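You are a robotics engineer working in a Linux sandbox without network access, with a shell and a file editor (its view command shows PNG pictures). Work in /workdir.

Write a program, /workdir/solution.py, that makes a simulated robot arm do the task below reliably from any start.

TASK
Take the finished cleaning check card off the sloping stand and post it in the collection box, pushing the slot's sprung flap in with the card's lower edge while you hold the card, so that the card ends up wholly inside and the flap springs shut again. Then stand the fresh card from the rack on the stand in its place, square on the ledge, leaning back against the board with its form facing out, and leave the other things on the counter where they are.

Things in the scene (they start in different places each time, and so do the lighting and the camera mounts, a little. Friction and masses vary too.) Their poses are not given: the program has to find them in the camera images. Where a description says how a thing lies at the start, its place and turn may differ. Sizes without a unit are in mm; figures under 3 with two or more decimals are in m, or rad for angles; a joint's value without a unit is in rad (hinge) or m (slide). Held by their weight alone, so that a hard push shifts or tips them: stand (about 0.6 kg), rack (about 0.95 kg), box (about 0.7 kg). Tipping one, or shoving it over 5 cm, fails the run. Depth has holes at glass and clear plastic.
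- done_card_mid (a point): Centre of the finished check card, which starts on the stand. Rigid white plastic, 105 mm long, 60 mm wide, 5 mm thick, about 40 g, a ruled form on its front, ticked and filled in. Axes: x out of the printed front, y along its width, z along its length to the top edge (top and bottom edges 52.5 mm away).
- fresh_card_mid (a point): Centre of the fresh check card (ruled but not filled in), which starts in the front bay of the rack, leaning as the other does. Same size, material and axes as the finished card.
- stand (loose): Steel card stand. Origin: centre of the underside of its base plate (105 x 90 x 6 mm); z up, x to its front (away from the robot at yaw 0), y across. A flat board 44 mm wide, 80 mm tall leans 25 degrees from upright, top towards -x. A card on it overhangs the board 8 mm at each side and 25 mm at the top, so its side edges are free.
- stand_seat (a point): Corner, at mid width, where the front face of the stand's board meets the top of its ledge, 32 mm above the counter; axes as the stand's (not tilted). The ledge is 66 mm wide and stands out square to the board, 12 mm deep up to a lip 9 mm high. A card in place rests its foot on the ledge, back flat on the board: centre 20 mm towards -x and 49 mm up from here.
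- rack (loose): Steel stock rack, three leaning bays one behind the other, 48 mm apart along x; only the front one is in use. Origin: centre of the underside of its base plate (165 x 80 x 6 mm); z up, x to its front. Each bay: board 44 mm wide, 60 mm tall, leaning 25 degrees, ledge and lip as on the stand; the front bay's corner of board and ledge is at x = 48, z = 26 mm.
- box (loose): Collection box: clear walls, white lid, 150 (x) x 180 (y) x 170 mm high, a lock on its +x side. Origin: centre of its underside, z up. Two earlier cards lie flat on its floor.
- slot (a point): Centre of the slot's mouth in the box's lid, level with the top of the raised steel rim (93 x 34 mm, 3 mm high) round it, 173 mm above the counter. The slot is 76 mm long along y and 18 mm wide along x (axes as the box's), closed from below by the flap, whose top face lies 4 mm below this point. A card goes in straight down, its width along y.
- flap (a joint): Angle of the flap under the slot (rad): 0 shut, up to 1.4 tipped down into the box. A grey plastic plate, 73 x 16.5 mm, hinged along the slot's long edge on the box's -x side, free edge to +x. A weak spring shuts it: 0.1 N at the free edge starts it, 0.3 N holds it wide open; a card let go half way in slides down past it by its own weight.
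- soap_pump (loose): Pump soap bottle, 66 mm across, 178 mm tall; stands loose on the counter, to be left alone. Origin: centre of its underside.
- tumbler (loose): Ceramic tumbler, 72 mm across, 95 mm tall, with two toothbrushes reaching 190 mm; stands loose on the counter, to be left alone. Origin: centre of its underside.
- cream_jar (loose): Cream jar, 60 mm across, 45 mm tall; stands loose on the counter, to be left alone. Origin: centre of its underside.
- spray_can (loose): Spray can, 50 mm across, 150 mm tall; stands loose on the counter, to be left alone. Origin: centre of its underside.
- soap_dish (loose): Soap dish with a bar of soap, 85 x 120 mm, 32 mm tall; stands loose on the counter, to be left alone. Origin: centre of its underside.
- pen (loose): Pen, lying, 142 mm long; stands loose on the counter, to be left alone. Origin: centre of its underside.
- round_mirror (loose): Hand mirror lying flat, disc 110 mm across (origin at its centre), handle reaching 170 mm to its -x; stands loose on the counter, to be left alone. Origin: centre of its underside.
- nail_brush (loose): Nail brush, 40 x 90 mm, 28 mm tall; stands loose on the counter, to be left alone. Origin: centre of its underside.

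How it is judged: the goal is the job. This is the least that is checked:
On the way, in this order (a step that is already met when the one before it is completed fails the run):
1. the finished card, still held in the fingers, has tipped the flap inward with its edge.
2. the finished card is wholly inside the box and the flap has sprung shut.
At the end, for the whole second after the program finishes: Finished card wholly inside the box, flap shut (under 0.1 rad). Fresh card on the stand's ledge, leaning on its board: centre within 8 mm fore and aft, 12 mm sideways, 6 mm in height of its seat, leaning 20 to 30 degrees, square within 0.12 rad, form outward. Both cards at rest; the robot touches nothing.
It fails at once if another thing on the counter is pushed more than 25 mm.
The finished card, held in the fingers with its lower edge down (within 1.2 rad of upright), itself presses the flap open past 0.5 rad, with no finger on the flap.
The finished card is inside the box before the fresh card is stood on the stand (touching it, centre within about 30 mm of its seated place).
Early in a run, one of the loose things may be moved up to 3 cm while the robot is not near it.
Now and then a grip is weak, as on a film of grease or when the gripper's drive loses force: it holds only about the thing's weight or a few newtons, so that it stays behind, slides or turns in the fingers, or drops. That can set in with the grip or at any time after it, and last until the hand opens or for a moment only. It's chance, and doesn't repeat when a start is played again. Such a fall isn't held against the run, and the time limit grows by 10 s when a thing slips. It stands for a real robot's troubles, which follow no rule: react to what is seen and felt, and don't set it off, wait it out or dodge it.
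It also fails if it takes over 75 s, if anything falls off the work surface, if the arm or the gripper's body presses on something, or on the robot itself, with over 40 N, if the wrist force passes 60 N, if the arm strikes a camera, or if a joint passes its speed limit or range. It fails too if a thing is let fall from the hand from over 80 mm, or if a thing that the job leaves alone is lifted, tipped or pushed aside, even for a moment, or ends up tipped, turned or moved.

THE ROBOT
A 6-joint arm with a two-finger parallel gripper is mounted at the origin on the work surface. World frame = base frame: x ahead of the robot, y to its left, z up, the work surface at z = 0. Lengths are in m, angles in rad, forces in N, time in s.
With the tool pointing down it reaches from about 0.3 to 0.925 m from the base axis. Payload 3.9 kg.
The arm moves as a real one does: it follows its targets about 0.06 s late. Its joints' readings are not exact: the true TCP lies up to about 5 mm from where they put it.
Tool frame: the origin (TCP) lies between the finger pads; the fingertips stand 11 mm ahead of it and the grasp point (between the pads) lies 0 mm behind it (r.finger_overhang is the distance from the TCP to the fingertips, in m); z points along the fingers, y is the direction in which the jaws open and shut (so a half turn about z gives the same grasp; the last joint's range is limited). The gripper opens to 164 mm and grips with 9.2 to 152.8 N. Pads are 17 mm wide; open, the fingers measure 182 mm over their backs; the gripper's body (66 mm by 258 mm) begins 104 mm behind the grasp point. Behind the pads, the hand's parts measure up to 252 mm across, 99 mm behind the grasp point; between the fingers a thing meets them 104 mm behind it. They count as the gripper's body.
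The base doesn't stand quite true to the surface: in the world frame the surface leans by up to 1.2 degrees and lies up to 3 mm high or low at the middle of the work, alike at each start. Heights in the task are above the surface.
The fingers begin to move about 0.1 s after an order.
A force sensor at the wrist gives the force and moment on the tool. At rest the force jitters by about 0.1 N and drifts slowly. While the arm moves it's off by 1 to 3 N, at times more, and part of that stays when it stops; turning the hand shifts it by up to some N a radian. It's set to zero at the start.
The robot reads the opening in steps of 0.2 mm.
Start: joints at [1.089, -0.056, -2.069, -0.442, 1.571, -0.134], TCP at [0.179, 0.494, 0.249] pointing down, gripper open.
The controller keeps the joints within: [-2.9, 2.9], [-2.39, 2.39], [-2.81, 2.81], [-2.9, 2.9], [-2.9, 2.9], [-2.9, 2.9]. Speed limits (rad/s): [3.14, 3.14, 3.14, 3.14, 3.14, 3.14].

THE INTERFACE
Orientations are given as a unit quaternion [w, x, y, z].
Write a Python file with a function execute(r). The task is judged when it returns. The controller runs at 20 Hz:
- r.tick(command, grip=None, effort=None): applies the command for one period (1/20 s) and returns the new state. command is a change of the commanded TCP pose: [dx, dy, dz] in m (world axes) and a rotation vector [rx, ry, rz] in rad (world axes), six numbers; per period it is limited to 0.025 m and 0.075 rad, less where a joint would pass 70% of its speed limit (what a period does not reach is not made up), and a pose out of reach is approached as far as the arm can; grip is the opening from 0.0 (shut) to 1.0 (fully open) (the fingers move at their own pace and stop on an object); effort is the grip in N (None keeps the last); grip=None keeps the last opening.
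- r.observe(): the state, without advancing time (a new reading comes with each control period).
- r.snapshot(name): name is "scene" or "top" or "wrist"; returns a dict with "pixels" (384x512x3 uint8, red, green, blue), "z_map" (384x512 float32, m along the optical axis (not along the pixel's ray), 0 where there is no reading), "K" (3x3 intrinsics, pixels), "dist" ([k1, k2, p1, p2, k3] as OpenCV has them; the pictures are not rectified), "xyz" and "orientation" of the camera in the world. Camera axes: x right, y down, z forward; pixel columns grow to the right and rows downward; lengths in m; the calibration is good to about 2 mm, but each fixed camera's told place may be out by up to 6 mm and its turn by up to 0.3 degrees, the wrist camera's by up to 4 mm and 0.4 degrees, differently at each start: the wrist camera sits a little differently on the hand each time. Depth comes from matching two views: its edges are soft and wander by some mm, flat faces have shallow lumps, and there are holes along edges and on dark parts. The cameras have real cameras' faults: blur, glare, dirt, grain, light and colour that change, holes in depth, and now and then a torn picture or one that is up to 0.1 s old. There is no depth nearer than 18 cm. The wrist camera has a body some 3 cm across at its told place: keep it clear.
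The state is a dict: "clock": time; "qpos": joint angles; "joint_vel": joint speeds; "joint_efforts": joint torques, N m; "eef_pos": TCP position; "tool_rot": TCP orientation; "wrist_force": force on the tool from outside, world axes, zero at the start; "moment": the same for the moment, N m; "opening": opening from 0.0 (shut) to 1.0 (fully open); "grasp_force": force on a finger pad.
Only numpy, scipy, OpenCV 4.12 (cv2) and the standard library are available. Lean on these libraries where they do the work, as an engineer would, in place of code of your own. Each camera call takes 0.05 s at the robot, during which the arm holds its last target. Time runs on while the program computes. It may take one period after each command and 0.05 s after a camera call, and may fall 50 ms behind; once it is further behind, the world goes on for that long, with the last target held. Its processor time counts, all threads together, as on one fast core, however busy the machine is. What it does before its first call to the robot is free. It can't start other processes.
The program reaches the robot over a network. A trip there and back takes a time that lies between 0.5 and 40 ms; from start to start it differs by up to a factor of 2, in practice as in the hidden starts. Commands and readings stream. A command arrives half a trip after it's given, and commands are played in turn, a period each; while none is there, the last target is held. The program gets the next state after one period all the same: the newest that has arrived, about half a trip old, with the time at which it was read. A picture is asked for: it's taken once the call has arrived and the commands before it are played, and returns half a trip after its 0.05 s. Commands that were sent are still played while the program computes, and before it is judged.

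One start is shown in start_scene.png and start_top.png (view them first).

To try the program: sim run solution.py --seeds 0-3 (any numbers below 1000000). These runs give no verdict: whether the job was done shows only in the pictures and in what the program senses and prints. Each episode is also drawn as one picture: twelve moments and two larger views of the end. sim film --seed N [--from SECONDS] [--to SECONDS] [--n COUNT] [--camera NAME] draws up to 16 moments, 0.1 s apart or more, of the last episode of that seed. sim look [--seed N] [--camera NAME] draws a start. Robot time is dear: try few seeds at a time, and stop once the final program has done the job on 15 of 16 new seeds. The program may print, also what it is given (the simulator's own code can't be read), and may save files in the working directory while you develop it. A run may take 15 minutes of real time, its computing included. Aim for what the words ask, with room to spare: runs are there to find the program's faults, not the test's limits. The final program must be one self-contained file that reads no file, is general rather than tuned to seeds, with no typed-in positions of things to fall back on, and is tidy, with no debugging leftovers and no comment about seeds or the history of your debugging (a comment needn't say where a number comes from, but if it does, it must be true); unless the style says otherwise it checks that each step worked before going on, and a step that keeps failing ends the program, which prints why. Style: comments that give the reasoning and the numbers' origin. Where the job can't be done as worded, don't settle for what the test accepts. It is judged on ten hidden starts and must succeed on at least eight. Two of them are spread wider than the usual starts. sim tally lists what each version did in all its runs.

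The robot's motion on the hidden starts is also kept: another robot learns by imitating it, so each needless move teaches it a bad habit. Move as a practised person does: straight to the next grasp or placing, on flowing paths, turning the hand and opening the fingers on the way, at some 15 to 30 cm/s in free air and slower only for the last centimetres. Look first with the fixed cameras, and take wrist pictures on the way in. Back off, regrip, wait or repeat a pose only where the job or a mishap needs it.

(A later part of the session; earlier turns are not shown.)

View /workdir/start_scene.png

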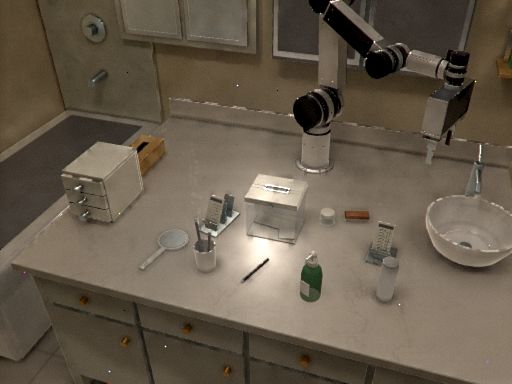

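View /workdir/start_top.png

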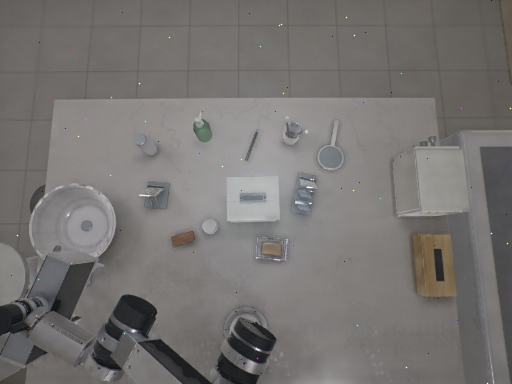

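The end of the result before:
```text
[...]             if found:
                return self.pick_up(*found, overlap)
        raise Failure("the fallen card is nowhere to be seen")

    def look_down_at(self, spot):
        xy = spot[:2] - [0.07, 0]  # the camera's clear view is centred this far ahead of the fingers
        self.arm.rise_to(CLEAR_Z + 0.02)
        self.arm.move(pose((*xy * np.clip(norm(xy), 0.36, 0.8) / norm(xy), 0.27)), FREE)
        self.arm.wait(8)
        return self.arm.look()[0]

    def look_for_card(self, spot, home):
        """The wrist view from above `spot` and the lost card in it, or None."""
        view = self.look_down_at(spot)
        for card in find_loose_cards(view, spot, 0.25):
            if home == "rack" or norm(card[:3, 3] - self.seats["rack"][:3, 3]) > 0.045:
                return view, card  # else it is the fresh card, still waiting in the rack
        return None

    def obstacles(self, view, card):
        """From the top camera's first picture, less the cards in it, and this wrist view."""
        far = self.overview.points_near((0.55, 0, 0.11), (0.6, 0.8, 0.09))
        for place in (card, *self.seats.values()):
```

```bash
cd /workdir && python3 -m py_compile solution.py && awk 'length>104{print FILENAME": "FNR": "length}' solution.py; sed -n 1,560p solution.py
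```

```bash
cd /workdir && sed -n 560,1130p solution.py
```

```text
solution.py: 886: 109
solution.py: 958: 106
"""Post the finished check card in the box, then stand the fresh card in its place.

Both cards are held by their side edges, which turns the card's face to the wrist camera:
one picture then shows both how the card sits in the fingers and where it has to go.
Everything is found by its shape in depth, because light and colour change too much.

Poses are 4x4 matrices in the counter's frame (z = height above the counter). The "hand" frame
is the tool frame turned half round its x axis, so that its axes run like a held card's:
x to the camera's side, y along the jaws, z from the fingertips up to the wrist.
"""
from collections import deque
from contextlib import suppress
from itertools import product

import cv2
import numpy as np
from numpy.linalg import inv, norm
from scipy import ndimage
from scipy.spatial import KDTree
from scipy.spatial.transform import Rotation

# ---- Sizes from the task's description (m, rad) ----
DT = 0.05
LEAN = np.radians(25)
HALF_T, HALF_W, HALF_L = 0.0025, 0.030, 0.0525  # half a card's thickness, width and length
BOARD_HALF_W = 0.022
STAND_CARD_Z, RACK_CARD_Z = 0.081, 0.075        # height of a seated card's centre
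LID_Z, RIM_Z, LID_HALF = 0.170, 0.173, np.array([0.075, 0.090])
FULL_OPENING, TIP, PAD_HALF_W = 0.164, 0.011, 0.0085

# ---- Choices ----
CLEAR_Z = 0.205          # travelling height: 15 mm over the tallest thing, the toothbrushes
FREE, NEAR, FINE = 0.27, 0.12, 0.045  # m/s in free air, on the way in, in the last centimetre
CREEP = 0.01             # m/s towards the counter, which does not give at all
TURN_RATE = 1.0          # rad/s; two thirds of what the controller allows
SPARE = 0.024            # the fingers open this much wider than a card: narrow enough beside the box
GRIP, SQUEEZE = 25.0, 120.0  # N: ample for a 0.4 N card and its twist; and once the grip weakens
TOUCH, BUMP = 5.0, 12.0  # N; above the force sensor's error when creeping and when moving
# Length of card between the fingers. The finished card is held by its very top, so that it can
# be lowered until it has under 80 mm left to fall onto the cards in the box. The fresh one is
# held as deep as leaves the hand's body above the box and the things near the rack.
SHALLOW, DEEP = 0.012, 0.028
TRIES = 4


class Failure(Exception):
    """The job can't go on."""


class Mishap(Exception):
    """One try at a step failed."""


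class Slipped(Mishap):
    """The card has left the fingers."""


class NotSeen(Mishap):
    """The wrist camera does not show a thing where it was expected."""


# ---------------------------------------------------------------- geometry

def pose(p=(0, 0, 0), yaw=0.0, pitch=0.0, roll=0.0):
    T = np.eye(4)
    T[:3, :3] = Rotation.from_euler("ZYX", [yaw, pitch, roll]).as_matrix()
    T[:3, 3] = p
    return T


def quat_pose(p, q):
    T = pose(p)
    T[:3, :3] = Rotation.from_quat(q, scalar_first=True).as_matrix()
    return T


def coords(T):
    """x, y, z, yaw, pitch, roll. Yaw is kept within half a turn of the bearing from the base,
    so that blending two of these never winds the last joint through its limit."""
    yaw, pitch, roll = Rotation.from_matrix(T[:3, :3]).as_euler("ZYX")
    bearing = np.arctan2(T[1, 3], T[0, 3])
    return np.r_[T[:3, 3], bearing + (yaw - bearing + np.pi) % (2 * np.pi) - np.pi, pitch, roll]


def apply(T, pts):
    return np.asarray(pts) @ T[:3, :3].T + T[:3, 3]


def grid(*axes):
    return np.stack(np.meshgrid(*axes, indexing="ij"), -1).reshape(-1, len(axes))


def fit_plane(uv, w, bands):
    """w = a u + b v + c, refitted to the points within each narrower band."""
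    A = np.c_[uv, np.ones(len(w))]
    keep = np.ones(len(w), bool)
    for band in bands:
        abc = np.linalg.lstsq(A[keep], w[keep], rcond=None)[0]
        keep = abs(w - A @ abc) < band
    return abc


def rounded(points, radius=0.07):
    """A polyline with its corners rounded by quadratic Bezier curves."""
    t = np.linspace(0, 1, 12)[:, None]
    out = [points[0]]
    for i in range(1, len(points) - 1):
        ends = []
        for j in (i - 1, i + 1):
            leg = points[j] - points[i]
            share = 1.0 if j in (0, len(points) - 1) else 0.5
            ends.append(points[i] + leg * min(share, radius / max(norm(leg), 1e-9)))
        out.extend((1 - t) ** 2 * ends[0] + 2 * t * (1 - t) * points[i] + t ** 2 * ends[1])
    return np.array(out + [points[-1]])


def arm_pose(hand):
    """The wrist's centre and the joint before it, and whether the arm can take this pose with
    room to spare. The link lengths were fitted to the robot's own joint and TCP readings."""
    shoulder_z, upper, fore, wrist_link, side, tool = 0.2735, 0.423, 0.3556, 0.2226, 0.0702, 0.2943
    wrist = apply(hand, (0, 0, tool))
    base = np.arctan2(wrist[1], wrist[0]) - np.arcsin(min(side / norm(wrist[:2]), 1))
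    out = np.array([np.cos(base), np.sin(base), 0])
    tilt = np.arctan2(hand[:3, 2] @ out, hand[2, 2])
    link = np.cos(tilt) * out - [0, 0, np.sin(tilt)]
    joint4 = wrist - wrist_link * link
    reach, rise = joint4 @ out, joint4[2] - shoulder_z
    cos_elbow = (reach ** 2 + rise ** 2 - upper ** 2 - fore ** 2) / (2 * upper * fore)
    last = np.arctan2(link @ hand[:3, 1], link @ hand[:3, 0])
    off_base = rise > 0 or reach > 0.16
    return wrist, joint4, np.cos(2.74) < cos_elbow < np.cos(0.45) and abs(last) < 2.8 and off_base


def reachable(hand):
    return arm_pose(hand)[2]


def raised(T, height):
    return pose((0, 0, height)) @ T


def backed(hand, distance):
    return hand @ pose((0, 0, distance))


FLIP = np.diag([1.0, -1.0, -1.0, 1.0])  # a half turn about x
FINGERTIP = np.array([0, 0, -TIP])
TIP_CORNERS = grid([-PAD_HALF_W, PAD_HALF_W], [-0.04, 0.04], [-TIP])  # when holding a card
FOOT = pose((0, 0, -HALF_L))            # middle of a card's lower edge
HEEL = pose((-HALF_T, 0, -HALF_L))      # the same, at the card's back


# ---------------------------------------------------------------- seeing

class View:
    """One picture, with the camera's pose T in whichever frame the points are wanted."""
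    rays = {}

    def __init__(self, shot, T=None):
        self.shot, self.z, self.K = shot, shot["z_map"], shot["K"]
        self.T = quat_pose(shot["xyz"], shot["orientation"]) if T is None else T

    def cloud(self):
        """A point per pixel; NaN where there is no depth."""
        key = self.K.tobytes()
        if key not in self.rays:
            uv = np.indices(self.z.shape, np.float32)[::-1].reshape(2, -1).T.copy()
            xy = cv2.undistortPoints(uv[:, None], self.K, self.shot["dist"])
            self.rays[key] = np.dstack([xy.reshape(*self.z.shape, 2), np.ones_like(self.z)])
        z = np.where(self.z > 0, self.z, np.nan)
        return cv2.transform(self.rays[key] * z[..., None], self.T[:3])

    def points_near(self, centre, half):
        p = self.cloud()
        centre = np.asarray(centre, float)
        return p[cv2.inRange(p, centre - half, centre + half) > 0].astype(float)

    def project(self, pts):
        """Pixels and depths. The lenses' tangential terms are too small to matter here."""
        c = apply(inv(self.T), pts)
        xy = c[..., :2] / c[..., 2:]
        r2 = (xy ** 2).sum(-1, keepdims=True)
        k1, k2, _, _, k3 = self.shot["dist"]
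        xy = xy * (1 + r2 * (k1 + r2 * (k2 + r2 * k3)))
        return xy * self.K[[0, 1], [0, 1]] + self.K[:2, 2], c[..., 2]

    def gap(self, pts):
        """How far behind each point the seen surface lies; NaN where unknown."""
        uv, z = self.project(pts)
        u, v = np.moveaxis(np.rint(uv).astype(int), -1, 0)
        h, w = self.z.shape
        seen = self.z[v.clip(0, h - 1), u.clip(0, w - 1)]
        return np.where((seen > 0) & (u >= 0) & (u < w) & (v >= 0) & (v < h), seen - z, np.nan)


def in_reach(p):
    radius = np.hypot(p[..., 0], p[..., 1])
    return (radius > 0.28) & (radius < 0.925) & (p[..., 0] > 0.2)


def counter_coords(view):
    """The counter's height and lean in the world, as this camera sees it."""
    p = view.cloud()[::3, ::3]
    p = p[in_reach(p) & (abs(p[..., 2]) < 0.035)]
    a, b, c = fit_plane(p[:, :2], p[:, 2], (0.015, 0.008, 0.006, 0.006))
    return np.array([0, 0, c, 0, -np.arctan(a), np.arctan(b)])


def find_lid(top):
    """The slot's pose, from the 150 x 180 mm flat patch at the lid's height; or None."""
    p = top.cloud()
    labels, n = ndimage.label(ndimage.binary_opening(in_reach(p) & (abs(p[..., 2] - LID_Z) < 0.015)))
    for k in 1 + np.argsort(-np.bincount(labels.ravel())[1:])[:3]:
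        (x, y), (a, b), deg = cv2.minAreaRect(p[labels == k][:, :2].copy())
        if abs(min(a, b) - 0.153) < 0.018 and abs(max(a, b) - 0.183) < 0.018:
            return pose((x, y, RIM_Z), np.radians((deg + (180 if a > b else 90)) % 180 - 90))
    return None


# Probe points, in a seated card's frame: some on a surface, some in the free air beside it.
CARD_PROBES = (grid([HALF_T], np.linspace(-0.024, 0.024, 5), [-0.03, -0.01, 0.015, 0.04]),
               np.r_[grid([HALF_T], [-0.04, 0.04], [-0.01, 0.015, 0.04]),
                     grid([HALF_T], [-0.02, 0, 0.02], [0.066])])
BOARD_PROBES = (grid([-HALF_T], np.linspace(-0.017, 0.017, 5), [-0.035, -0.02, 0, 0.02]),
                grid([-HALF_T], [-0.031, 0.031], [-0.02, 0, 0.02]))


def match(view, probes, centres, yaw):
    """Score, up to 1, for a leaning plate at each centre. Hidden probes count for nothing,
    but seeing through the plate, or seeing a surface beside it, counts against it."""
    turn = pose(yaw=yaw, pitch=-LEAN)
    on, beside = (view.gap(centres[:, None] + apply(turn, p)) for p in probes)
    ray = centres[0] - view.T[:3, 3]
    off = on * max(abs(turn[:3, 0] @ ray) / norm(ray), 0.3) / 0.009
    fit = np.maximum(1 - off ** 2, np.where(off > 0, -1, 0))
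    return np.nan_to_num(fit).mean(1) - (abs(beside) < 0.02).mean(1)


def card_spots(views, slot):
    """Places (x, y) that might hold a seated card: small patches at the height of its upper
    third, with nothing taller close by."""
    clouds = [v.cloud() for v in views]
    usable = [in_reach(p) & (abs(apply(inv(slot), p)[..., :2]) > LID_HALF + 0.012).any(-1)
              for p in clouds]
    tall = np.concatenate([p[ok & (p[..., 2] > 0.142) & (p[..., 2] < CLEAR_Z)]
                           for p, ok in zip(clouds, usable)])
    spots = []
    for p, ok in zip(clouds, usable):
        labels, _ = ndimage.label(ok & (abs(p[..., 2] - 0.11) < 0.015), np.ones((3, 3)))
        for k, box in enumerate(ndimage.find_objects(labels), 1):
            patch = p[box][labels[box] == k, :2]
            mid = np.median(patch, 0)
            if (len(patch) >= 15 and np.ptp(patch, axis=0).max() < 0.13
                    and (norm(tall[:, :2] - mid, axis=1) < 0.04).sum() < 12
                    and all(norm(mid - other) > 0.05 for other in spots)):
                spots.append(mid)
    return spots


def find_cards(top, scene, slot):
    """Rough poses of the finished and the fresh card, or None."""
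    steps, yaws = np.arange(-7, 8) * 0.004, np.arange(-0.9, 0.91, 0.1)
    found = []
    for x, y in card_spots((top, scene), slot):
        centres = grid(x + 0.012 + steps, y + steps, [(STAND_CARD_Z + RACK_CARD_Z) / 2])
        score = 0
        # The two cameras may disagree by a centimetre, so each takes its best score close by.
        for view, slack in ((top, 3), (scene, 5)):
            own = np.array([match(view, CARD_PROBES, centres, yaw) for yaw in yaws])
            own = ndimage.maximum_filter(own.reshape(-1, len(steps), len(steps)), (1, slack, slack))
            score = score + own.reshape(len(yaws), -1)
        weight = np.clip(score - score.max() + 0.15, 0, None)
        x, y, _ = np.average(centres, 0, weight.sum(0))
        yaw = np.average(yaws, 0, weight.sum(1))
        # Only the rack has more boards, 80 mm high, behind its card.
        q = apply(inv(pose((x, y, 0), yaw)), top.points_near((x, y, 0.07), (0.17, 0.17, 0.017)))
        boards = (abs(q[:, :2] - [-0.095, 0]) < [0.05, 0.04]).all(1).sum()
        found.append((score.max(), boards, x, y, yaw))
    best = sorted(sorted(found, reverse=True)[:2], key=lambda c: c[1])
    if len(best) < 2 or min(c[0] for c in best) < 0.4 or best[1][1] < best[0][1] + 5:
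        return None
    return [pose((x, y, z), yaw, -LEAN)
            for (_, _, x, y, yaw), z in zip(best, (STAND_CARD_Z, RACK_CARD_Z))]


def finger_error(view, opening):
    """Where the open fingers are seen less where they are, for a view in the hand's frame.
    x and y come from their front and inner faces, z from how far apart their tips look."""
    half = opening / 2
    p = view.points_near((0, 0, 0.014), (0.02, half + 0.016, 0.016))
    errors, columns = [], []
    for side in (1, -1):
        x, y = p[:, 0], p[:, 1] * side - half
        x, y = x[y > -0.012], y[y > -0.012]
        if len(x) < 100:
            return None
        front, inner = np.percentile(x, 85), np.percentile(y, 20)
        for _ in range(3):
            on_front, on_inner = abs(y - inner - 0.0045) < 0.0025, abs(x - front + 0.007) < 0.004
            if min(on_front.sum(), on_inner.sum()) < 15:
                return None
            front, inner = np.median(x[on_front]), np.median(y[on_inner])
        errors.append((front - PAD_HALF_W, inner * side))
        uv, depth = view.project([(front - d, side * (half + inner), -TIP) for d in (0.002, 0.014)])
        u, (v0, v1) = round(uv[:, 0].mean()), uv[:, 1].astype(int)
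        z = view.z[v0:v1 + 1, u - 7:u + 8]
        covered = np.where(z > 0, z < depth.mean() + 0.018, 0.5)  # holes straddle the true edge
        columns.append(u + side * (covered.sum(1).mean() - 7.5))
    z = depth.mean() - view.K[0, 0] * opening / (columns[1] - columns[0])
    # The tips reach 2 mm further than this outline suggests, as found by touching the counter.
    return np.r_[np.mean(errors, 0), z - 0.002]


def fit_leaning(view, guess, probes, half_width, span):
    """Fit a leaning plate near the seated-card pose `guess`, using its face over the heights
    `span`. Returns the pose, not yet slid along the plate, and the points near it; or None."""
    face_x = probes[0][0, 0]
    steps = np.arange(-8, 9) * 0.005  # things may have been moved 3 cm since they were seen
    centres = guess[:3, 3] + grid(steps, steps, [0])
    yaws = coords(guess)[3] + np.array([0, -0.2, 0.2])
    score = np.array([match(view, probes, centres, yaw) for yaw in yaws])
    i, j = np.unravel_index(score.argmax(), score.shape)
    T = pose(centres[j], yaws[i], -LEAN)
    pts = view.points_near(centres[j], 0.075)
    for band in (0.007, 0.004, 0.002, 0.0015):
        q = apply(inv(T), pts) - [face_x, 0, 0]
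        q = q[(abs(q[:, 0]) < band) & (abs(q[:, 1]) < half_width + 0.01)
              & (q[:, 2] > span[0]) & (q[:, 2] < span[1])]
        if len(q) < 250:
            return None
        left, right = np.percentile(q[:, 1], [3, 97])
        q = q[(q[:, 1] > left + 0.002) & (q[:, 1] < right - 0.002)]
        a, b, c = fit_plane(q[:, 1:], q[:, 0], (band, band))
        mid = (left + right) / 2
        x, y, z, yaw, pitch, _ = coords(T @ pose((c + a * mid, mid, 0), -np.arctan(a), np.arctan(b)))
        T = pose((x, y, z), yaw, pitch)  # its lower edge is level
    if abs(right - left - 1.85 * half_width) > 0.008 or abs(pitch + LEAN) > 0.2:
        return None
    return T, apply(inv(T), pts)


def edge_along(q, sign):
    """The upper (+1) or lower (-1) end of a card's points: the median over 4 mm wide strips."""
    strips = np.floor(q[:, 1] / 0.004).astype(int)
    return sign * np.median([(sign * q[strips == k, 2]).max() for k in np.unique(strips)])


def fit_seated_card(view, guess):
    fit = fit_leaning(view, guess, CARD_PROBES, HALF_W, (-0.03, 0.04))
    if fit is None:
        return None
    T, q = fit
    top = edge_along(q[(abs(q[:, 0]) < 0.004) & (abs(q[:, 1]) < 0.02) & (q[:, 2] < 0.075)], 1)
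    return T @ pose((0, 0, top - HALF_L)) if abs(top - HALF_L) < 0.02 else None


def fit_empty_seat(view, guess):
    """The pose of a card seated on the board seen near `guess`; lean and height are known."""
    fit = fit_leaning(view, guess, BOARD_PROBES, BOARD_HALF_W, (-0.04, 0.02))
    if fit is None:  # glare on the steel leaves holes, which are no sign that it has moved
        return guess if np.isnan(view.gap(apply(guess, BOARD_PROBES[0]))).mean() > 0.5 else None
    T, q = fit
    on = (abs(q - [-HALF_T, 0, -0.01]) < [0.0015, BOARD_HALF_W, 0.03]).all(1)
    level = q[on, 2].mean()  # the fit is surest in the middle of the part that was seen
    T = pose(apply(T, (0, 0, level)), coords(T)[3], -LEAN)
    return T @ pose((0, 0, (guess[2, 3] - T[2, 3]) / np.cos(LEAN)))


def fit_held_card(view):
    """The card's pose in the hand's frame, or None. Seen along the jaws its face is a line
    near the TCP, which is found by voting and then refitted."""
    p = view.points_near((0.04, 0, -0.04), (0.08, 0.055, 0.08))
    middle = p[abs(p[:, 1]) < 0.02]
    close = middle[np.hypot(middle[:, 0], middle[:, 2]) < 0.06]
    if len(close) < 100:
        return None
    pitches = np.radians(np.arange(-70, 46, 2))
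    offsets = np.outer(np.cos(pitches), close[:, 0]) - np.outer(np.sin(pitches), close[:, 2])
    bins = np.arange(-0.02, 0.0201, 0.002)
    votes = np.array([np.histogram(o, bins)[0] for o in offsets])
    i, j = np.unravel_index(votes.argmax(), votes.shape)
    T = pose(pitch=pitches[i]) @ pose((bins[j] + 0.001, 0, 0))
    for band in (0.003, 0.002, 0.0012):
        q = apply(inv(T), middle)
        q = q[(abs(q[:, 0]) < band) & (q[:, 2] > -0.11)]
        if len(q) < 100:
            return None
        slope, offset = np.polyfit(q[:, 2], q[:, 0], 1)
        T = T @ pose((offset, 0, 0), pitch=np.arctan(slope))
    foot = edge_along(q, -1)
    T = T @ skew_in_pads(apply(inv(T), p), foot)
    seen = np.sign(apply(inv(T), view.T[:3, 3])[0])  # a card that swung far shows its back
    T = T @ pose((-seen * HALF_T, 0, 0))
    q = apply(inv(T), middle)
    top = edge_along(q[abs(q[:, 0]) < 0.004], 1)
    # The top edge is seen head on and is the surer one, unless the hand's body cuts it off.
    behind = apply(T, grid([-seen * 0.007], np.linspace(-0.015, 0.015, 7), [top]))
    if (view.gap(behind) > 0.02).mean() > 0.5:
        return T @ pose((0, 0, top - HALF_L))
    return T @ pose((0, 0, foot - 0.002 + HALF_L)) if foot < -0.03 else None  # edges wear 2 mm


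def skew_in_pads(q, foot):
    """The turn of a held card in its own plane, from its middle line below the fingertips.
    The pads nearly always square it, so a skew within the edges' noise is taken to be none."""
    q = q[abs(q[:, 0]) < 0.0015]
    line = []
    for z in np.arange(foot + 0.012, -0.02, 0.006):
        y = q[abs(q[:, 2] - z) < 0.003, 1]
        if len(y) > 20 and 0.05 < np.ptp(y) < 0.066:
            line.append((z, (y.min() + y.max()) / 2))
    if len(line) < 4:
        return np.eye(4)
    z, y = np.transpose(line)
    slope = (z @ y) / (z @ z)  # the line passes between the pads
    return pose(roll=-np.arctan(slope)) if abs(slope) > 0.04 else np.eye(4)


def off_card(pts, card):
    return pts[(abs(apply(inv(card), pts)) > [0.012, HALF_W + 0.004, HALF_L + 0.004]).any(1)]


def fit_slot(view, guess, fallen_card=None):
    """The slot's pose, by matching its raised rim in a 1 mm relief map of the lid; or None."""
    pts = view.points_near(guess[:3, 3], (0.11, 0.11, 0.02))
    q = apply(inv(guess), pts if fallen_card is None else off_card(pts, fallen_card))
    q = q[(abs(q[:, :2]) < [0.065, 0.095]).all(1)]
    if len(q) < 3000:
        return None
    lid = q[abs(q[:, 2] - np.median(q[:, 2])) < 0.005][::5]
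    a, b, c = fit_plane(lid[:, :2], lid[:, 2], (0.002, 0.0015, 0.0015))
    relief = (q[:, 2] - a * q[:, 0] - b * q[:, 1] - c) / 0.003
    q, relief = q[abs(relief) < 2], relief[abs(relief) < 2]
    x, y = abs(np.mgrid[-22:23, -52:53])
    rim = (x <= 17) & (y <= 46) & ((x > 9) | (y > 38))
    template = (rim - rim.mean()).astype(np.float32)
    half = np.array([85, 110])  # holds the points at any of the yaws tried
    shape, best = 2 * half + 1, []
    for yaw in np.arange(-0.2, 0.21, 0.04):
        ij = np.rint(apply(pose(yaw=-yaw), q)[:, :2] * 1000).astype(int) + half
        cell = np.ravel_multi_index(ij.T, shape)
        total, n = (np.bincount(cell, w, shape.prod()).reshape(shape) for w in (relief, None))
        image = (total / n.clip(1)).astype(np.float32)
        score = cv2.matchTemplate(image, template, cv2.TM_CCORR) / (template ** 2).sum()
        weight = np.clip(score - 0.95 * score.max(), 0, None) + 1e-12
        centre = (np.array(ndimage.center_of_mass(weight)) + [22, 52] - half) / 1000
        best.append((score.max(), yaw, *apply(pose(yaw=yaw), (*centre, 0))[:2]))
    best = np.array(best)
    if best[:, 0].max() < 0.25:  # a whole rim scores about 1
        return None
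    yaw, x, y = np.average(best[:, 1:], 0, np.clip(best[:, 0] - 0.93 * best[:, 0].max(), 0, None))
    return guess @ pose((x, y, a * x + b * y + c + RIM_Z - LID_Z), yaw)


def slot_is_clear(view, slot):
    """False if something is seen above the shut flap's place, or the box's inside beyond it."""
    gap = view.gap(apply(slot, grid([-0.003, 0, 0.003], np.linspace(-0.025, 0.025, 11), [-0.004])))
    return (abs(gap) > 0.005).mean() < 0.3


def steady_points(view):
    """A wrist view's smoothed points, without the fingers and the stray ones along edges."""
    z = cv2.medianBlur(view.z, 3)
    step = cv2.morphologyEx(z, cv2.MORPH_GRADIENT, np.ones((3, 3), np.uint8))
    smooth = View({**view.shot, "z_map": np.where((z > 0.25) & (step < 0.015), z, 0)}, view.T)
    return smooth.points_near((0.55, 0, 0.14), (0.6, 0.8, 0.17))


def plane_frame(pts, eye):
    """A frame in the points' plane with x facing `eye`, and their spread off that plane."""
    mid = pts.mean(0)
    variances, axes = np.linalg.eigh(np.cov((pts - mid).T))
    x = axes[:, 0] * np.sign(axes[:, 0] @ (eye - mid))
    T = pose(mid)
    T[:3, :3] = np.c_[x, axes[:, 1], np.cross(x, axes[:, 1])]
    return T, np.sqrt(abs(variances[0]))


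def flat_patch(pts, T):
    """Grow the flat patch round the frame T in a 2 mm raster of its plane. Returns the refitted
    frame, the patch's cells (in m) and its points' indices; or None."""
    band = 0.0018
    for _ in range(4):
        q = apply(inv(T), pts)
        index = np.flatnonzero((abs(q) < [band, 0.125, 0.125]).all(1))
        cells = tuple(np.rint(q[index, 1:] / 0.002).astype(int).T + 64)
        raster = np.zeros((129, 129), np.uint8)
        raster[cells] = 1
        # Fill the gaps between pixels, then cut off the strips where other surfaces cross.
        raster = cv2.morphologyEx(raster, cv2.MORPH_CLOSE, np.ones((3, 3), np.uint8))
        disc = cv2.getStructuringElement(cv2.MORPH_ELLIPSE, (7, 7))
        labels, _ = ndimage.label(cv2.morphologyEx(raster, cv2.MORPH_OPEN, disc))
        if not labels[64, 64]:
            return None
        index = index[labels[cells] == labels[64, 64]]
        frame, (T, spread) = T, plane_frame(pts[index], apply(T, (1, 0, 0)))
        band = np.clip(2.5 * spread, 0.001, 0.0018)
    return frame, (np.argwhere(labels == labels[64, 64]) - 64) * 0.002, index


def find_loose_cards(view, near, radius):
    """The card-sized flat patches seen within `radius` of `near`, lying any way, the most
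    rectangular first; as card poses with x out of the side that is seen."""
    pts = steady_points(view)
    pts = pts[norm(pts[:, :2] - near[:2], axis=1) < radius + 0.08]
    if len(pts) < 500:
        return []
    low = pts[pts[:, 2] < 0.012][::5]
    if len(low) > 300:  # leave out the bare counter, as this picture has it
        a, b, c = fit_plane(low[:, :2], low[:, 2], (0.004, 0.002, 0.002))
        pts = pts[pts[:, 2] - a * pts[:, 0] - b * pts[:, 1] - c > 0.0025]
    tree, untried, found = KDTree(pts), np.ones(len(pts), bool), []
    for seed in np.argsort(norm(pts[:, :2] - near[:2], axis=1))[::15]:
        if not untried[seed]:
            continue
        close = tree.query_ball_point(pts[seed], 0.012)
        if len(close) < 60:
            continue
        T, spread = plane_frame(pts[close], view.T[:3, 3])
        if spread > 0.001:
            continue
        untried[close] = False
        patch = flat_patch(pts, T)
        if patch is None:
            continue
        T, cells, index = patch
        untried[index] = False
        (y, z), (w, h), deg = cv2.minAreaRect(cells.astype(np.float32))
        # Edges are worn some 2 mm, and a ledge's lip may hide a further centimetre of length.
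        if 0.050 < min(w, h) < 0.066 and 0.088 < max(w, h) < 0.112:
            fill = len(cells) * 0.002 ** 2 / (w * h)
            found.append((fill, T @ pose((-HALF_T, y, z), roll=np.radians(deg + 90 * (w > h)))))
    return [card for fill, card in sorted(found, key=lambda f: -f[0]) if fill > 0.8]


def read_form(view, card):
    """The pose with z towards the form's header, and the header's brightness against its margins.
    It is a bar 35 to 45 mm from the centre that reads 0.5 to 0.9; the blank back reads 1."""
    grey = view.shot["pixels"].mean(2)
    shades = []
    for end in (card, card @ FLIP):
        pts = grid([HALF_T], np.linspace(-0.02, 0.02, 21), np.arange(27, 52) / 1000)
        uv, _ = view.project(apply(end, pts))
        rows = np.median(ndimage.map_coordinates(grey, uv.T[::-1], order=1).reshape(21, -1), 0)
        shades.append(rows[10:17].mean() / max((rows[:7].max() + rows[19:].max()) / 2, 1))
    return card @ FLIP if shades[1] < shades[0] else card, min(shades)


class Obstacles:
    """A 5 mm map of how high things stand, to try grips on a fallen card against."""
    CELL = 0.005

    def __init__(self, pts, slot):
        self.heights = np.full((260, 320), -0.005)
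        np.maximum.at(self.heights, self.cells(pts), pts[:, 2])
        box = apply(slot, grid(*(np.linspace(-h, h, 80) for h in LID_HALF), [0]))
        on_box = np.zeros_like(self.heights, bool)
        on_box[self.cells(box)] = True
        # Clear things have no depth: add the box's walls, and a bottle under every tall head.
        heads = (self.heights > 0.14) & ~ndimage.binary_dilation(on_box, iterations=5)
```

```text
        heads = (self.heights > 0.14) & ~ndimage.binary_dilation(on_box, iterations=5)
        bottles = ndimage.distance_transform_edt(~heads) * self.CELL < 0.021
        self.heights[bottles] = np.maximum(self.heights[bottles], 0.14)
        self.heights[on_box] = np.maximum(self.heights[on_box], slot[2, 3] + LID_Z - RIM_Z)
        self.padded = ndimage.maximum_filter(self.heights, 5) + 0.005

    def cells(self, pts):
        ij = np.rint((pts[:, :2] + [0.1, 0.8]) / self.CELL).astype(int)
        return tuple(ij.clip(0, np.array(self.heights.shape) - 1).T)

    def allow(self, hand, opening):
        wrist, joint4, in_range = arm_pose(hand)
        half = opening / 2
        fingers = grid([-0.0085, 0, 0.0085], [-half - 0.011, -half, half, half + 0.011],
                       np.linspace(-TIP, 0.1, 16))
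        body = grid(np.linspace(-0.033, 0.033, 5), np.linspace(-0.129, 0.129, 18), [0.102, 0.15, 0.2])
        camera = grid([0.06, 0.095], [-0.015, 0.015], [0.2, 0.24])
        spread = grid([-0.04, 0, 0.04], [-0.04, 0, 0.04], [-0.065])
        link = (np.linspace(wrist, joint4, 8)[:, None] + spread).reshape(-1, 3)
        fingers, rest = apply(hand, fingers), np.r_[apply(hand, np.r_[body, camera]), link]
        # The fingertips come right down to the surface under the card, so allow for its noise.
        return (in_range and (fingers[:, 2] + 0.003 > self.heights[self.cells(fingers)]).all()
                and (rest[:, 2] > self.padded[self.cells(rest)]).all())


# ---------------------------------------------------------------- moving

class Arm:
    """Moves a target along paths at even speed and commands its running mean over 0.4 s.
    That eases every start, stop and change of goal, so that moves flow into one another."""
    WINDOW = np.hanning(10)[1:-1] / np.hanning(10).sum()

    def __init__(self, r, counter):
        self.r, self.counter = r, counter
        self.opening, self.effort = FULL_OPENING, GRIP
        self.span = self.gripped_at = None  # set while a card is held
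        self.state = r.observe()
        self.forces = deque([self.state["wrist_force"]], 8)
        # The wrist camera's mount as told, read while the arm is still at rest.
        shot = r.snapshot("wrist")
        self.mount = inv(counter @ self.hand()) @ View(shot).T
        self.mount_errors = []
        self.calibrate(shot)
        self.sync()

    def hand(self):
        return inv(self.counter) @ quat_pose(self.state["eef_pos"], self.state["tool_rot"]) @ FLIP

    def width(self):
        return self.state["opening"] * FULL_OPENING

    def target(self):
        return pose(self.trail[-1][:3], *self.trail[-1][3:])

    def stop(self):
        self.trail = deque([coords(self.hand())] * len(self.WINDOW), len(self.WINDOW))

    def sync(self):
        """At rest: take the hand's place as the commanded one, so that no error builds up."""
        self.sent = self.hand()
        self.stop()

    def step(self, target):
        self.trail.append(target)
        mean = self.WINDOW @ np.array(self.trail)
        old, self.sent = self.counter @ self.sent, pose(mean[:3], *mean[3:])
        new = self.counter @ self.sent
        turn = Rotation.from_matrix(new[:3, :3] @ old[:3, :3].T).as_rotvec()
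        self.state = self.r.tick(np.r_[new[:3, 3] - old[:3, 3], turn],
                                 grip=self.opening / FULL_OPENING, effort=self.effort)
        self.forces.append(self.state["wrist_force"])
        if self.span:
            self.feel_grip()

    def feel_grip(self):
        if self.width() < self.span - 0.006:
            velocity = (self.trail[-1] - self.trail[0])[:3] / (DT * (len(self.trail) - 1))
            if velocity[2] < -0.005 and norm(velocity[:2]) < FINE:
                self.stop()  # don't bring the fingers down onto the card
            self.open()
            raise Slipped("the card slipped out of the fingers")
        force = self.state["grasp_force"]
        if force < 0.6 * GRIP and norm(self.hand()[:3, 3] - self.gripped_at) < 0.008:
            self.stop()  # barely lifted, the card is best left where it was and taken afresh
            self.release()
            raise Slipped("the grip went weak")
        if force < 0.8 * GRIP:
            self.effort = SQUEEZE

    def follow(self, targets, guard=None):
        """Returns False if the hand met a force over `guard`; it then stays where it is."""
        before = np.median(self.forces, 0)
        for target in targets:
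            self.step(target)
            if guard and norm(self.forces[-1] - before) > guard:
                self.stop()
                return False
        return True

    def wait(self, ticks):
        self.follow([self.trail[-1]] * ticks)

    def targets(self, goal, speed, via=(), lead=FINGERTIP):
        """One target per period up to `goal`, the hand's point `lead` rounding the points `via`."""
        start, end = self.trail[-1], coords(goal)
        path = rounded([apply(self.target(), lead), *via, apply(goal, lead)])
        along = np.r_[0, np.cumsum(norm(np.diff(path, axis=0), axis=1))]
        ticks = max(1, round(max(along[-1] / speed, norm(end[3:] - start[3:]) / TURN_RATE) / DT))
        share = np.arange(1, ticks + 1) / ticks
        angles = start[3:] + np.outer(share, end[3:] - start[3:])
        points = np.transpose([np.interp(share * along[-1], along, c) for c in path.T])
        return list(np.c_[points - Rotation.from_euler("ZYX", angles).apply(lead), angles])

    def move(self, goal, speed, lead=FINGERTIP):
        """Returns with the hand still about 0.25 s behind, ready for the next move."""
        self.follow(self.targets(goal, speed, lead=lead))

    def feel_way(self, goal, speed):
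        """The same, among things that the hand might run into."""
        if not self.follow(self.targets(goal, speed), BUMP):
            raise Mishap("the hand ran into something")

    def touch_down(self, goal, speed=FINE):
        """Ease to `goal` and come to rest. A touch in the last 5 mm counts as being there."""
        if not self.follow(self.targets(goal, speed) + [coords(goal)] * 6, TOUCH):
            if norm(self.hand()[:3, 3] - goal[:3, 3]) > 0.005:
                raise Mishap("the way down is blocked")
            self.move(raised(self.target(), 0.001), FINE)  # take the load off
            self.wait(6)

    def travel(self, goal, lead=FINGERTIP):
        """Go to `goal` with the hand's point `lead` passing over everything on the counter."""
        a, b = apply(self.target(), lead), apply(goal, lead)
        via = []
        if norm(a[:2] - b[:2]) > 0.06:
            via = [np.r_[p[:2], CLEAR_Z] for p in (a, b) if p[2] < CLEAR_Z - 0.002]
            # The elbow folds up near the base, so a chord that passes too close is bowed out.
            mid = (a + b) / 2
            wanted = min(norm(a[:2]), norm(b[:2]), 0.42)
            if norm(mid[:2]) < wanted - 0.01:
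                bow = np.r_[mid[:2] * wanted / norm(mid[:2]), max(mid[2], CLEAR_Z)]
                via.insert(int(a[2] < CLEAR_Z - 0.002), bow)
        self.follow(self.targets(goal, FREE, via, lead))

    def rise_to(self, height):
        """Straight up, without turning, until the TCP is at least this high."""
        if self.trail[-1][2] < height:
            self.move(raised(self.target(), height - self.trail[-1][2]), FREE)

    def open(self, opening=2 * HALF_W + SPARE):
        self.span, self.opening, self.effort = None, opening, GRIP

    def close(self, span):
        opened, self.opening = self.opening, 0.0
        for _ in range(20):
            self.wait(1)
            if self.state["grasp_force"] > 0.9 * GRIP or self.width() < span - 0.006:
                break
        self.sync()
        if not span - 0.004 < self.width() < opened - 0.008 or self.state["grasp_force"] < GRIP / 2:
            self.open(opened)
            self.wait(6)
            raise Slipped("the fingers got no firm hold of the card's edges")
        self.span, self.gripped_at = span, self.hand()[:3, 3]

    def release(self):
        self.open(self.width() + SPARE if self.span else self.opening)
        for _ in range(TRIES):
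            for _ in range(8):
                self.wait(1)
                if self.width() > self.opening - 0.7 * SPARE:
                    return
            self.move(raised(self.target(), 0.003), FINE)  # a fingertip has caught on something
        raise Failure("the fingers do not open")

    def calibrate(self, shot):
        """Correct the mount from the first three views of the fingers, then leave it alone, so
        that what error remains is the same when taking a card and when putting one back."""
        if len(self.mount_errors) < 3 and abs(self.width() - self.opening) < 0.001:
            error = finger_error(View(shot, self.mount), self.width())
            if error is not None and abs(error).max() < 0.009:  # else the fingers were misread
                self.mount_errors.append(error)

    def look(self):
        """A wrist picture, as a view in the counter's frame and one in the hand's frame."""
        shot = self.r.snapshot("wrist")
        self.calibrate(shot)
        mount = pose(-np.median(self.mount_errors or [np.zeros(3)], 0)) @ self.mount
        hand = inv(self.counter) @ View(shot).T @ inv(self.mount)
        return View(shot, hand @ mount), View(shot, mount)


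# ---------------------------------------------------------------- the job

def top_grip(overlap, angle):
    """The hand's pose in the card's frame: `overlap` of the card's top between the fingers,
    and the hand tipped by `angle` from the card's axis towards its front."""
    return pose((0, 0, HALF_L - overlap + TIP * np.cos(angle)), pitch=angle)


def flat_grip(along, angle):
    """The same for a card lying on something, with the pads' corners `along` from its centre.
    They stop 1 mm short of its back, to stay off the surface under it."""
    # A tipped pad meets the card with one corner, an upright one with its whole end.
    corner = apply(pose(pitch=angle), (-PAD_HALF_W if angle < 1.5 else 0, 0, -TIP))
    return pose(np.array([-HALF_T + 0.001, 0, along]) - corner, pitch=angle)


def lifting_grips():
    """Ways to lift a fallen card, the squarest and most central first: (grip, span of the card
    between the pads, spare opening). The jaws go across its width or its length. A skewed
    grip holds it by the pads' edges, but lets the hand's long body lie parallel to a wall."""
    grips = []
    for quarters, degrees, skew, along, spare in product(
            (0, 2, 1, -1), (90, 75, 60, 45), (0, 10, -10, 20, -20, 30, -30),
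            np.arange(-4, 5) * 0.011, (SPARE, SPARE / 2)):
        half_span, half_edge = (HALF_L, HALF_W) if quarters % 2 else (HALF_W, HALF_L)
        turn = np.radians(skew)
        if abs(along) + half_span * np.tan(abs(turn)) > half_edge - 0.005 or (skew and degrees < 90):
            continue
        grip = (pose(roll=quarters * np.pi / 2) @ pose((0, 0, along), roll=turn)
                @ flat_grip(0, np.radians(degrees)))
        wider = 2 * (half_span / np.cos(turn) - half_span + PAD_HALF_W * np.tan(abs(turn)))
        cost = abs(skew) / 10 + abs(along) / 0.02 + (90 - degrees) / 30 + (spare < SPARE)
        grips.append((cost, grip, 2 * half_span, spare + wider))
    return [g[1:] for g in sorted(grips, key=lambda g: g[0])]


class Job:
    def __init__(self, r):
        for _ in range(TRIES):
            views = [View(r.snapshot(name)) for name in ("top", "scene")]
            planes = [counter_coords(v) for v in views]
            for view, plane in zip(views, planes):
                view.T = inv(pose(plane[:3], *plane[3:])) @ view.T
            self.slot = find_lid(views[0])
            cards = None if self.slot is None else find_cards(*views, self.slot)
            if cards:
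                break
        else:
            raise Failure("the fixed cameras do not show the box, the stand and the rack")
        self.seats = dict(zip(("stand", "rack"), cards))  # each as the pose of a card seated in it
        self.overview = views[0]
        self.held = None   # the card's pose in the hand's frame
        self.seen = set()  # the places that the wrist camera has measured
        plane = np.mean(planes, 0)
        self.arm = Arm(r, pose(plane[:3], *plane[3:]))

    def run(self):
        self.carry("finished", "stand", SHALLOW, self.post)
        self.carry("fresh", "rack", DEEP, self.set_on_stand)

    def carry(self, name, home, overlap, put):
        for attempt in range(TRIES + 1):
            try:
                if attempt == 0:
                    self.take(home, overlap)
                elif not self.arm.span:
                    self.regain(home, overlap)
                return put()
            except Mishap as mishap:
                print(f"{self.arm.state['clock']:.1f} s, {name} card: {mishap}")
        raise Failure(f"the {name} card could not be put in its place")

    def look(self):
        view, in_hand = self.arm.look()
        if self.arm.span:
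            self.check_hold(in_hand)
        return view

    def sight(self, fit, guess, what):
        """Find something in a wrist picture; after a bad picture, slow down and take another."""
        for _ in range(3):
            found = fit(self.look(), guess)
            if found is not None:
                return found
            self.arm.wait(4)
        raise NotSeen(f"{what} is not where it was expected")

    def refine(self, fit, known):
        """A closer picture of something just found, which the hand or the card may now hide."""
        found = fit(self.look(), known)
        return known if found is None else found

    def check_hold(self, in_hand):
        """Measure how the card sits in the fingers now, as it may have slid or turned."""
        held = fit_held_card(in_hand)
        if held is not None:
            # Its ends are seen to 2 mm only, so a smaller slide is taken to be none.
            slide = (inv(held) @ self.held)[2, 3]
            self.held = held @ pose((0, 0, slide)) if abs(slide) < 0.002 else held
        elif (in_hand.gap(apply(self.held, CARD_PROBES[0])) > 0.02).mean() > 0.5:
            # Still gripped, but gone from its place and nowhere seen: it is edge-on to the camera.
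            eye = in_hand.T[:3, 3]
            self.held = pose(pitch=np.arctan2(eye[0], eye[2])) @ pose((0, 0, -norm(self.held[:3, 3])))

    def take(self, place, overlap):
        """Take the card that is seated on the stand or in the rack."""
        arm, card = self.arm, self.seats[place]
        arm.open()
        # In line with the card, the hand would fold the elbow to its limit near the base. Held
        # 15 degrees more upright, it also gives the camera a better view of the card's face.
        for angle in np.radians([15, 20, 25, 30, 35]):
            grip, above = top_grip(overlap, angle), top_grip(0, angle)
            if reachable(card @ grip) and reachable(self.seats["stand"] @ grip):
                break
        arm.travel(backed(card @ above, 0.085))
        # The first picture comes while the fingers are still higher than the box.
        arm.feel_way(backed(card @ above, 0.055), NEAR)
        card = self.sight(fit_seated_card, card, f"the card on the {place}")
        arm.feel_way(backed(card @ above, 0.008), NEAR)
        card = self.refine(fit_seated_card, card)
        if place not in self.seen:  # only an untouched card is sure to be seated
            self.seen.add(place)
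            self.seats[place] = pose(card[:3, 3], coords(card)[3], -LEAN)
        arm.feel_way(card @ grip, 0.08)
        arm.wait(5)  # the fingers take 0.1 s to start, by when the hand has arrived
        arm.close(2 * HALF_W)
        self.held = inv(arm.hand()) @ card
        arm.move(card @ pose((0.002, 0, 0.02)) @ inv(self.held), NEAR)  # out past the 9 mm lip

    def post(self):
        arm = self.arm

        def over(height):
            # The card goes in 2 mm off centre, away from the hinge, to leave the flap room.
            return self.slot @ pose((0.002, 0, 0), pitch=tilt) @ pose((0, 0, height)) @ inv(self.held @ FOOT)

        # Upright, unless that would tip the hand far or take it out of reach.
        for tilt in np.radians([0, -5, -10, -15, -20]):
            if coords(over(0))[4] < np.radians(22) and reachable(over(0.06)):
                break
        arm.travel(over(0.055), (self.held @ FOOT)[:3, 3])
        arm.feel_way(over(0.035), 0.08)
        self.slot = self.sight(fit_slot, self.slot, "the slot")
        self.seen.add("slot")
        arm.feel_way(over(0.010), 0.08)
        self.slot = self.refine(fit_slot, self.slot)
        # In until the fingertips are 3 mm above the rim; the card's edge opens the flap.
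        depth = (apply(over(0), TIP_CORNERS)[:, 2].min() - self.slot[2, 3] - 0.003) / np.cos(tilt)
        let_go = False
        with suppress(Slipped):  # from here on it most likely falls where it should
            arm.feel_way(over(-0.014), 0.06)  # the hand trails by 15 mm, so this is the way in
            arm.feel_way(over(0.010 - depth), NEAR)
            arm.touch_down(over(-depth))
            let_go = True
        arm.release()
        arm.move(raised(arm.target(), 0.035), NEAR)
        for _ in range(3):
            if slot_is_clear(arm.look()[0], self.slot):
                break
            arm.wait(6)
        else:
            raise Mishap("the flap is not seen shut")
        if not let_go and self.look_for_card(self.slot[:3, 3], "stand"):
            raise Mishap("the card fell beside the slot")
        print("The finished card is posted and the flap is shut.")

    def set_on_stand(self):
        arm = self.arm

        def over(out, up):
            heel = self.seats["stand"] @ HEEL @ pose((out, 0, up), pitch=lean)
            return heel @ inv(self.held @ HEEL)

        # The card comes in 2 degrees more upright than the board, so its heel finds the corner.
        lean = final_lean = np.radians(2)
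        arm.travel(over(0.025, 0.135), (self.held @ HEEL)[:3, 3])
        arm.feel_way(over(0.02, 0.105), NEAR)
        seat = self.sight(fit_empty_seat, self.seats["stand"], "the stand")
        # The narrow board gives a poorer yaw than the card on it did: keep that if it agrees.
        yaw = coords(self.seats["stand"])[3]
        yaw = yaw if abs(coords(seat)[3] - yaw) < 0.07 else coords(seat)[3]
        self.seats["stand"] = pose(seat[:3, 3], yaw, -LEAN)
        with suppress(Slipped):  # if it falls from here, the check below tells how it landed
            lean = self.hanging_lean(final_lean)
            # If the card has swung or the stand has moved, line up again while above the board.
            if norm(over(0.02, 0.105)[:3, 3] - arm.target()[:3, 3]) > 0.012:
                arm.feel_way(over(0.02, 0.105), NEAR)
            arm.feel_way(over(0.004, 0.035), NEAR)
            seat = self.refine(fit_empty_seat, self.seats["stand"])
            self.seats["stand"] = pose(seat[:3, 3], yaw, -LEAN)
            lean = self.hanging_lean(final_lean)
            arm.feel_way(over(0.002, 0.010), 0.08)
            if lean > final_lean:  # put its foot behind the lip first, then lay it back
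                arm.feel_way(over(0.001, 0.004), FINE)
                lean = final_lean
                arm.move(over(0.001, 0.003), FINE, (self.held @ HEEL)[:3, 3])
            arm.touch_down(over(0.001, 0.001))
        arm.release()
        arm.move(backed(arm.target(), 0.075), 0.18)
        arm.wait(6)
        card = self.sight(fit_seated_card, self.seats["stand"], "the card on the stand")
        off = inv(self.seats["stand"]) @ card
        shift, turn = off[:3, 3], Rotation.from_matrix(off[:3, :3]).as_rotvec()
        # About two thirds of what the job allows.
        if (abs(shift) > [0.005, 0.008, 0.004]).any() or (abs(turn) > [0.08, 0.06, 0.08]).any():
            raise Mishap("the card is not square on the ledge")
        print(f"The fresh card stands {norm(shift) * 1000:.1f} mm and {norm(turn):.3f} rad off its seat.")

    def hanging_lean(self, wanted):
        """How far from the board's lean to bring the card in. One that has swung upright in a
        weak grip would not follow the hand if it were tipped, so it is brought in as it hangs."""
        now = coords(self.arm.target() @ self.held)[4] + LEAN
        return min(now, LEAN) if now > wanted + 0.1 else wanted

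    # ---- getting a lost card back ----

    def regain(self, home, overlap):
        arm = self.arm
        arm.open()
        lost_at = arm.target()[:3, 3]
        for place in dict.fromkeys((home, "stand")):
            if norm(lost_at[:2] - self.seats[place][:2, 3]) < 0.07:
                with suppress(NotSeen):
                    return self.take(place, overlap)
        for offset in ((0, 0, 0), (-0.13, 0, 0), (0, 0.17, 0), (0.16, 0, 0), (0, -0.17, 0)):
            found = self.look_for_card(lost_at + offset, home)
            if found:
                return self.pick_up(*found, overlap)
        raise Failure("the fallen card is nowhere to be seen")

    def look_down_at(self, spot):
        xy = spot[:2] - [0.07, 0]  # the camera's clear view is centred this far ahead of the fingers
        self.arm.rise_to(CLEAR_Z + 0.02)
        self.arm.move(pose((*xy * np.clip(norm(xy), 0.36, 0.8) / norm(xy), 0.27)), FREE)
        self.arm.wait(8)
        return self.arm.look()[0]

    def look_for_card(self, spot, home):
        """The wrist view from above `spot` and the lost card in it, or None."""
        view = self.look_down_at(spot)
        for card in find_loose_cards(view, spot, 0.25):
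            if home == "rack" or norm(card[:3, 3] - self.seats["rack"][:3, 3]) > 0.045:
                return view, card  # else it is the fresh card, still waiting in the rack
        return None

    def obstacles(self, view, card):
        """From the top camera's first picture, less the cards in it, and this wrist view."""
        far = self.overview.points_near((0.55, 0, 0.11), (0.6, 0.8, 0.09))
        for place in (card, *self.seats.values()):
            far = far[norm(far - place[:3, 3], axis=1) > 0.07]
        far = far[(abs(apply(inv(self.slot), far)[:, :2]) > LID_HALF + 0.025).any(1)]
        far = far[~(view.gap(far) > 0.015)]  # the wrist camera sees that nothing is there
        return Obstacles(np.r_[far, off_card(steady_points(view), card)], self.slot)

    def plan_grip(self, obstacles, card, form_seen, overlap):
        """The best grip that there is room for: (grip, span, spare opening, where to put the card
        down first, if at all). A card lying flat can't be taken by its top, so it is first laid
        on the lid with its top 33 mm over the edge. One that shows its back is stood upright
        on the slot's rim, to be taken from the other side."""

        def has_room(grip, opening):
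            hand = card @ grip
            steepest = np.radians(55 if card[2, 3] > LID_Z - 0.01 else 35)
            return hand[2, 2] > np.cos(steepest) and all(
                obstacles.allow(backed(hand, d), opening) for d in (0, 0.03, 0.06, 0.09))

        def nearest(rests, grip):
            rests = [T for T in rests if reachable(T @ grip) and reachable(raised(T @ grip, 0.06))]
            return min(rests, default=None,
                       key=lambda T: abs(coords(T @ grip)[3] - coords(card @ grip)[3]))

        upright = [self.slot @ pose((0, 0, HALF_L), side * np.pi / 2) for side in (1, -1)]
        beside_rim = np.array([-0.054, LID_HALF[1] + 0.033 - HALF_L, LID_Z - RIM_Z + HALF_T])
        overhanging = [self.slot @ pose(beside_rim * [1, side, 1], -side * np.pi / 2, -np.pi / 2)
                       for side in (1, -1)]
        by_top = [top_grip(min(overlap, 0.016), angle) for angle in np.radians([15, 25, 40])]
        for grip, end in product(by_top, [np.eye(4)] if form_seen else [np.eye(4), FLIP]):
            if has_room(end @ grip, 2 * HALF_W + SPARE):
                if form_seen:
                    return grip, 2 * HALF_W, SPARE, None
                rest = nearest(upright, grip)
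                if rest is not None:
                    return end @ grip, 2 * HALF_W, SPARE, rest @ end
        overhanging = [T for T in overhanging if reachable(T @ by_top[-1])]
        for grip, span, spare in lifting_grips():
            if has_room(grip, span + spare):
                rest = nearest(overhanging, grip)
                if rest is not None:
                    return grip, span, spare, rest
        raise Failure("there is no room for the hand round the fallen card")

    def pick_up(self, view, card, overlap):
        """Handle a fallen card until it is held by its top, form to the camera."""
        arm = self.arm
        card, shade = read_form(view, card)
        form_seen = shade < 0.88
        if "slot" not in self.seen:
            slot = fit_slot(view, self.slot, card)
            if slot is None and card[2, 3] < LID_Z - 0.01:
                slot = fit_slot(self.look_down_at(self.slot[:3, 3]), self.slot)
            self.slot = self.slot if slot is None else slot
        obstacles = self.obstacles(view, card)
        for _ in range(TRIES):
            grip, span, spare, rest = self.plan_grip(obstacles, card, form_seen, overlap)
            arm.open(span + spare)
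            _, card = self.come_near(card, grip)
            arm.feel_way(backed(card @ grip, 0.02), NEAR)
            arm.feel_way(backed(card @ grip, 0.006), FINE)
            arm.touch_down(card @ grip, CREEP)
            arm.close(span)
            self.held = inv(arm.hand()) @ card
            arm.move(raised(arm.target(), 0.03), NEAR)
            if rest is None:
                return
            # Lift its lowest corner over everything before turning it.
            corners = apply(arm.target() @ self.held, grid([0], [-HALF_W, HALF_W], [-HALF_L, HALF_L]))
            arm.rise_to(arm.target()[2, 3] + CLEAR_Z - corners[:, 2].min())
            upright = abs(rest[2, 0]) < 0.5
            arm.move(raised(rest @ inv(self.held), 0.05), FREE)
            with suppress(Mishap):  # if it meets something early, it is let go there
                arm.feel_way(raised(rest @ inv(self.held), 0.02), NEAR)
                arm.feel_way(raised(rest @ inv(self.held), 0.006), FINE)
                arm.touch_down(rest @ inv(self.held), CREEP)
            arm.release()
            arm.move(raised(arm.target(), 0.06), NEAR)
            card = rest
            if upright:
                card = pose(rest[:3, 3], coords(rest @ pose(yaw=np.pi))[3])
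                view, card = self.come_near(card, top_grip(overlap, np.radians(15)))
                other_side, (card, shade) = shade, read_form(view, card)
                form_seen = shade < other_side
        raise Failure("the fallen card could not be turned the right way")

    def come_near(self, card, grip):
        """Bring the hand to 9 cm from this grip and measure the card again from there."""
        arm = self.arm
        hover = backed(card @ grip, 0.09)
        if norm(coords(hover) - arm.trail[-1]) > 0.1:
            height = max(hover[2, 3], CLEAR_Z + TIP)
            arm.rise_to(min(height, CLEAR_Z + 0.1))
            arm.move(raised(hover, height - hover[2, 3]), FREE)
        arm.feel_way(hover, 0.18)
        arm.wait(7)
        view, _ = arm.look()
        for seen in find_loose_cards(view, card[:3, 3], 0.02):
            if norm(seen[:3, 3] - card[:3, 3]) < 0.03 and seen[:3, 0] @ card[:3, 0] > 0.9:
                return view, seen if seen[:3, 2] @ card[:3, 2] > 0 else seen @ FLIP
        # The hand may hide one end of it; then it is enough that the rest is in its place.
        gap = view.gap(apply(card, CARD_PROBES[0]))
        if (abs(gap) < 0.003).mean() < 0.4:
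            raise NotSeen("the fallen card is not where it was expected")
        return view, card


def execute(r):
    try:
        Job(r).run()
    except Failure as why:
        print("Stopped:", why)
```

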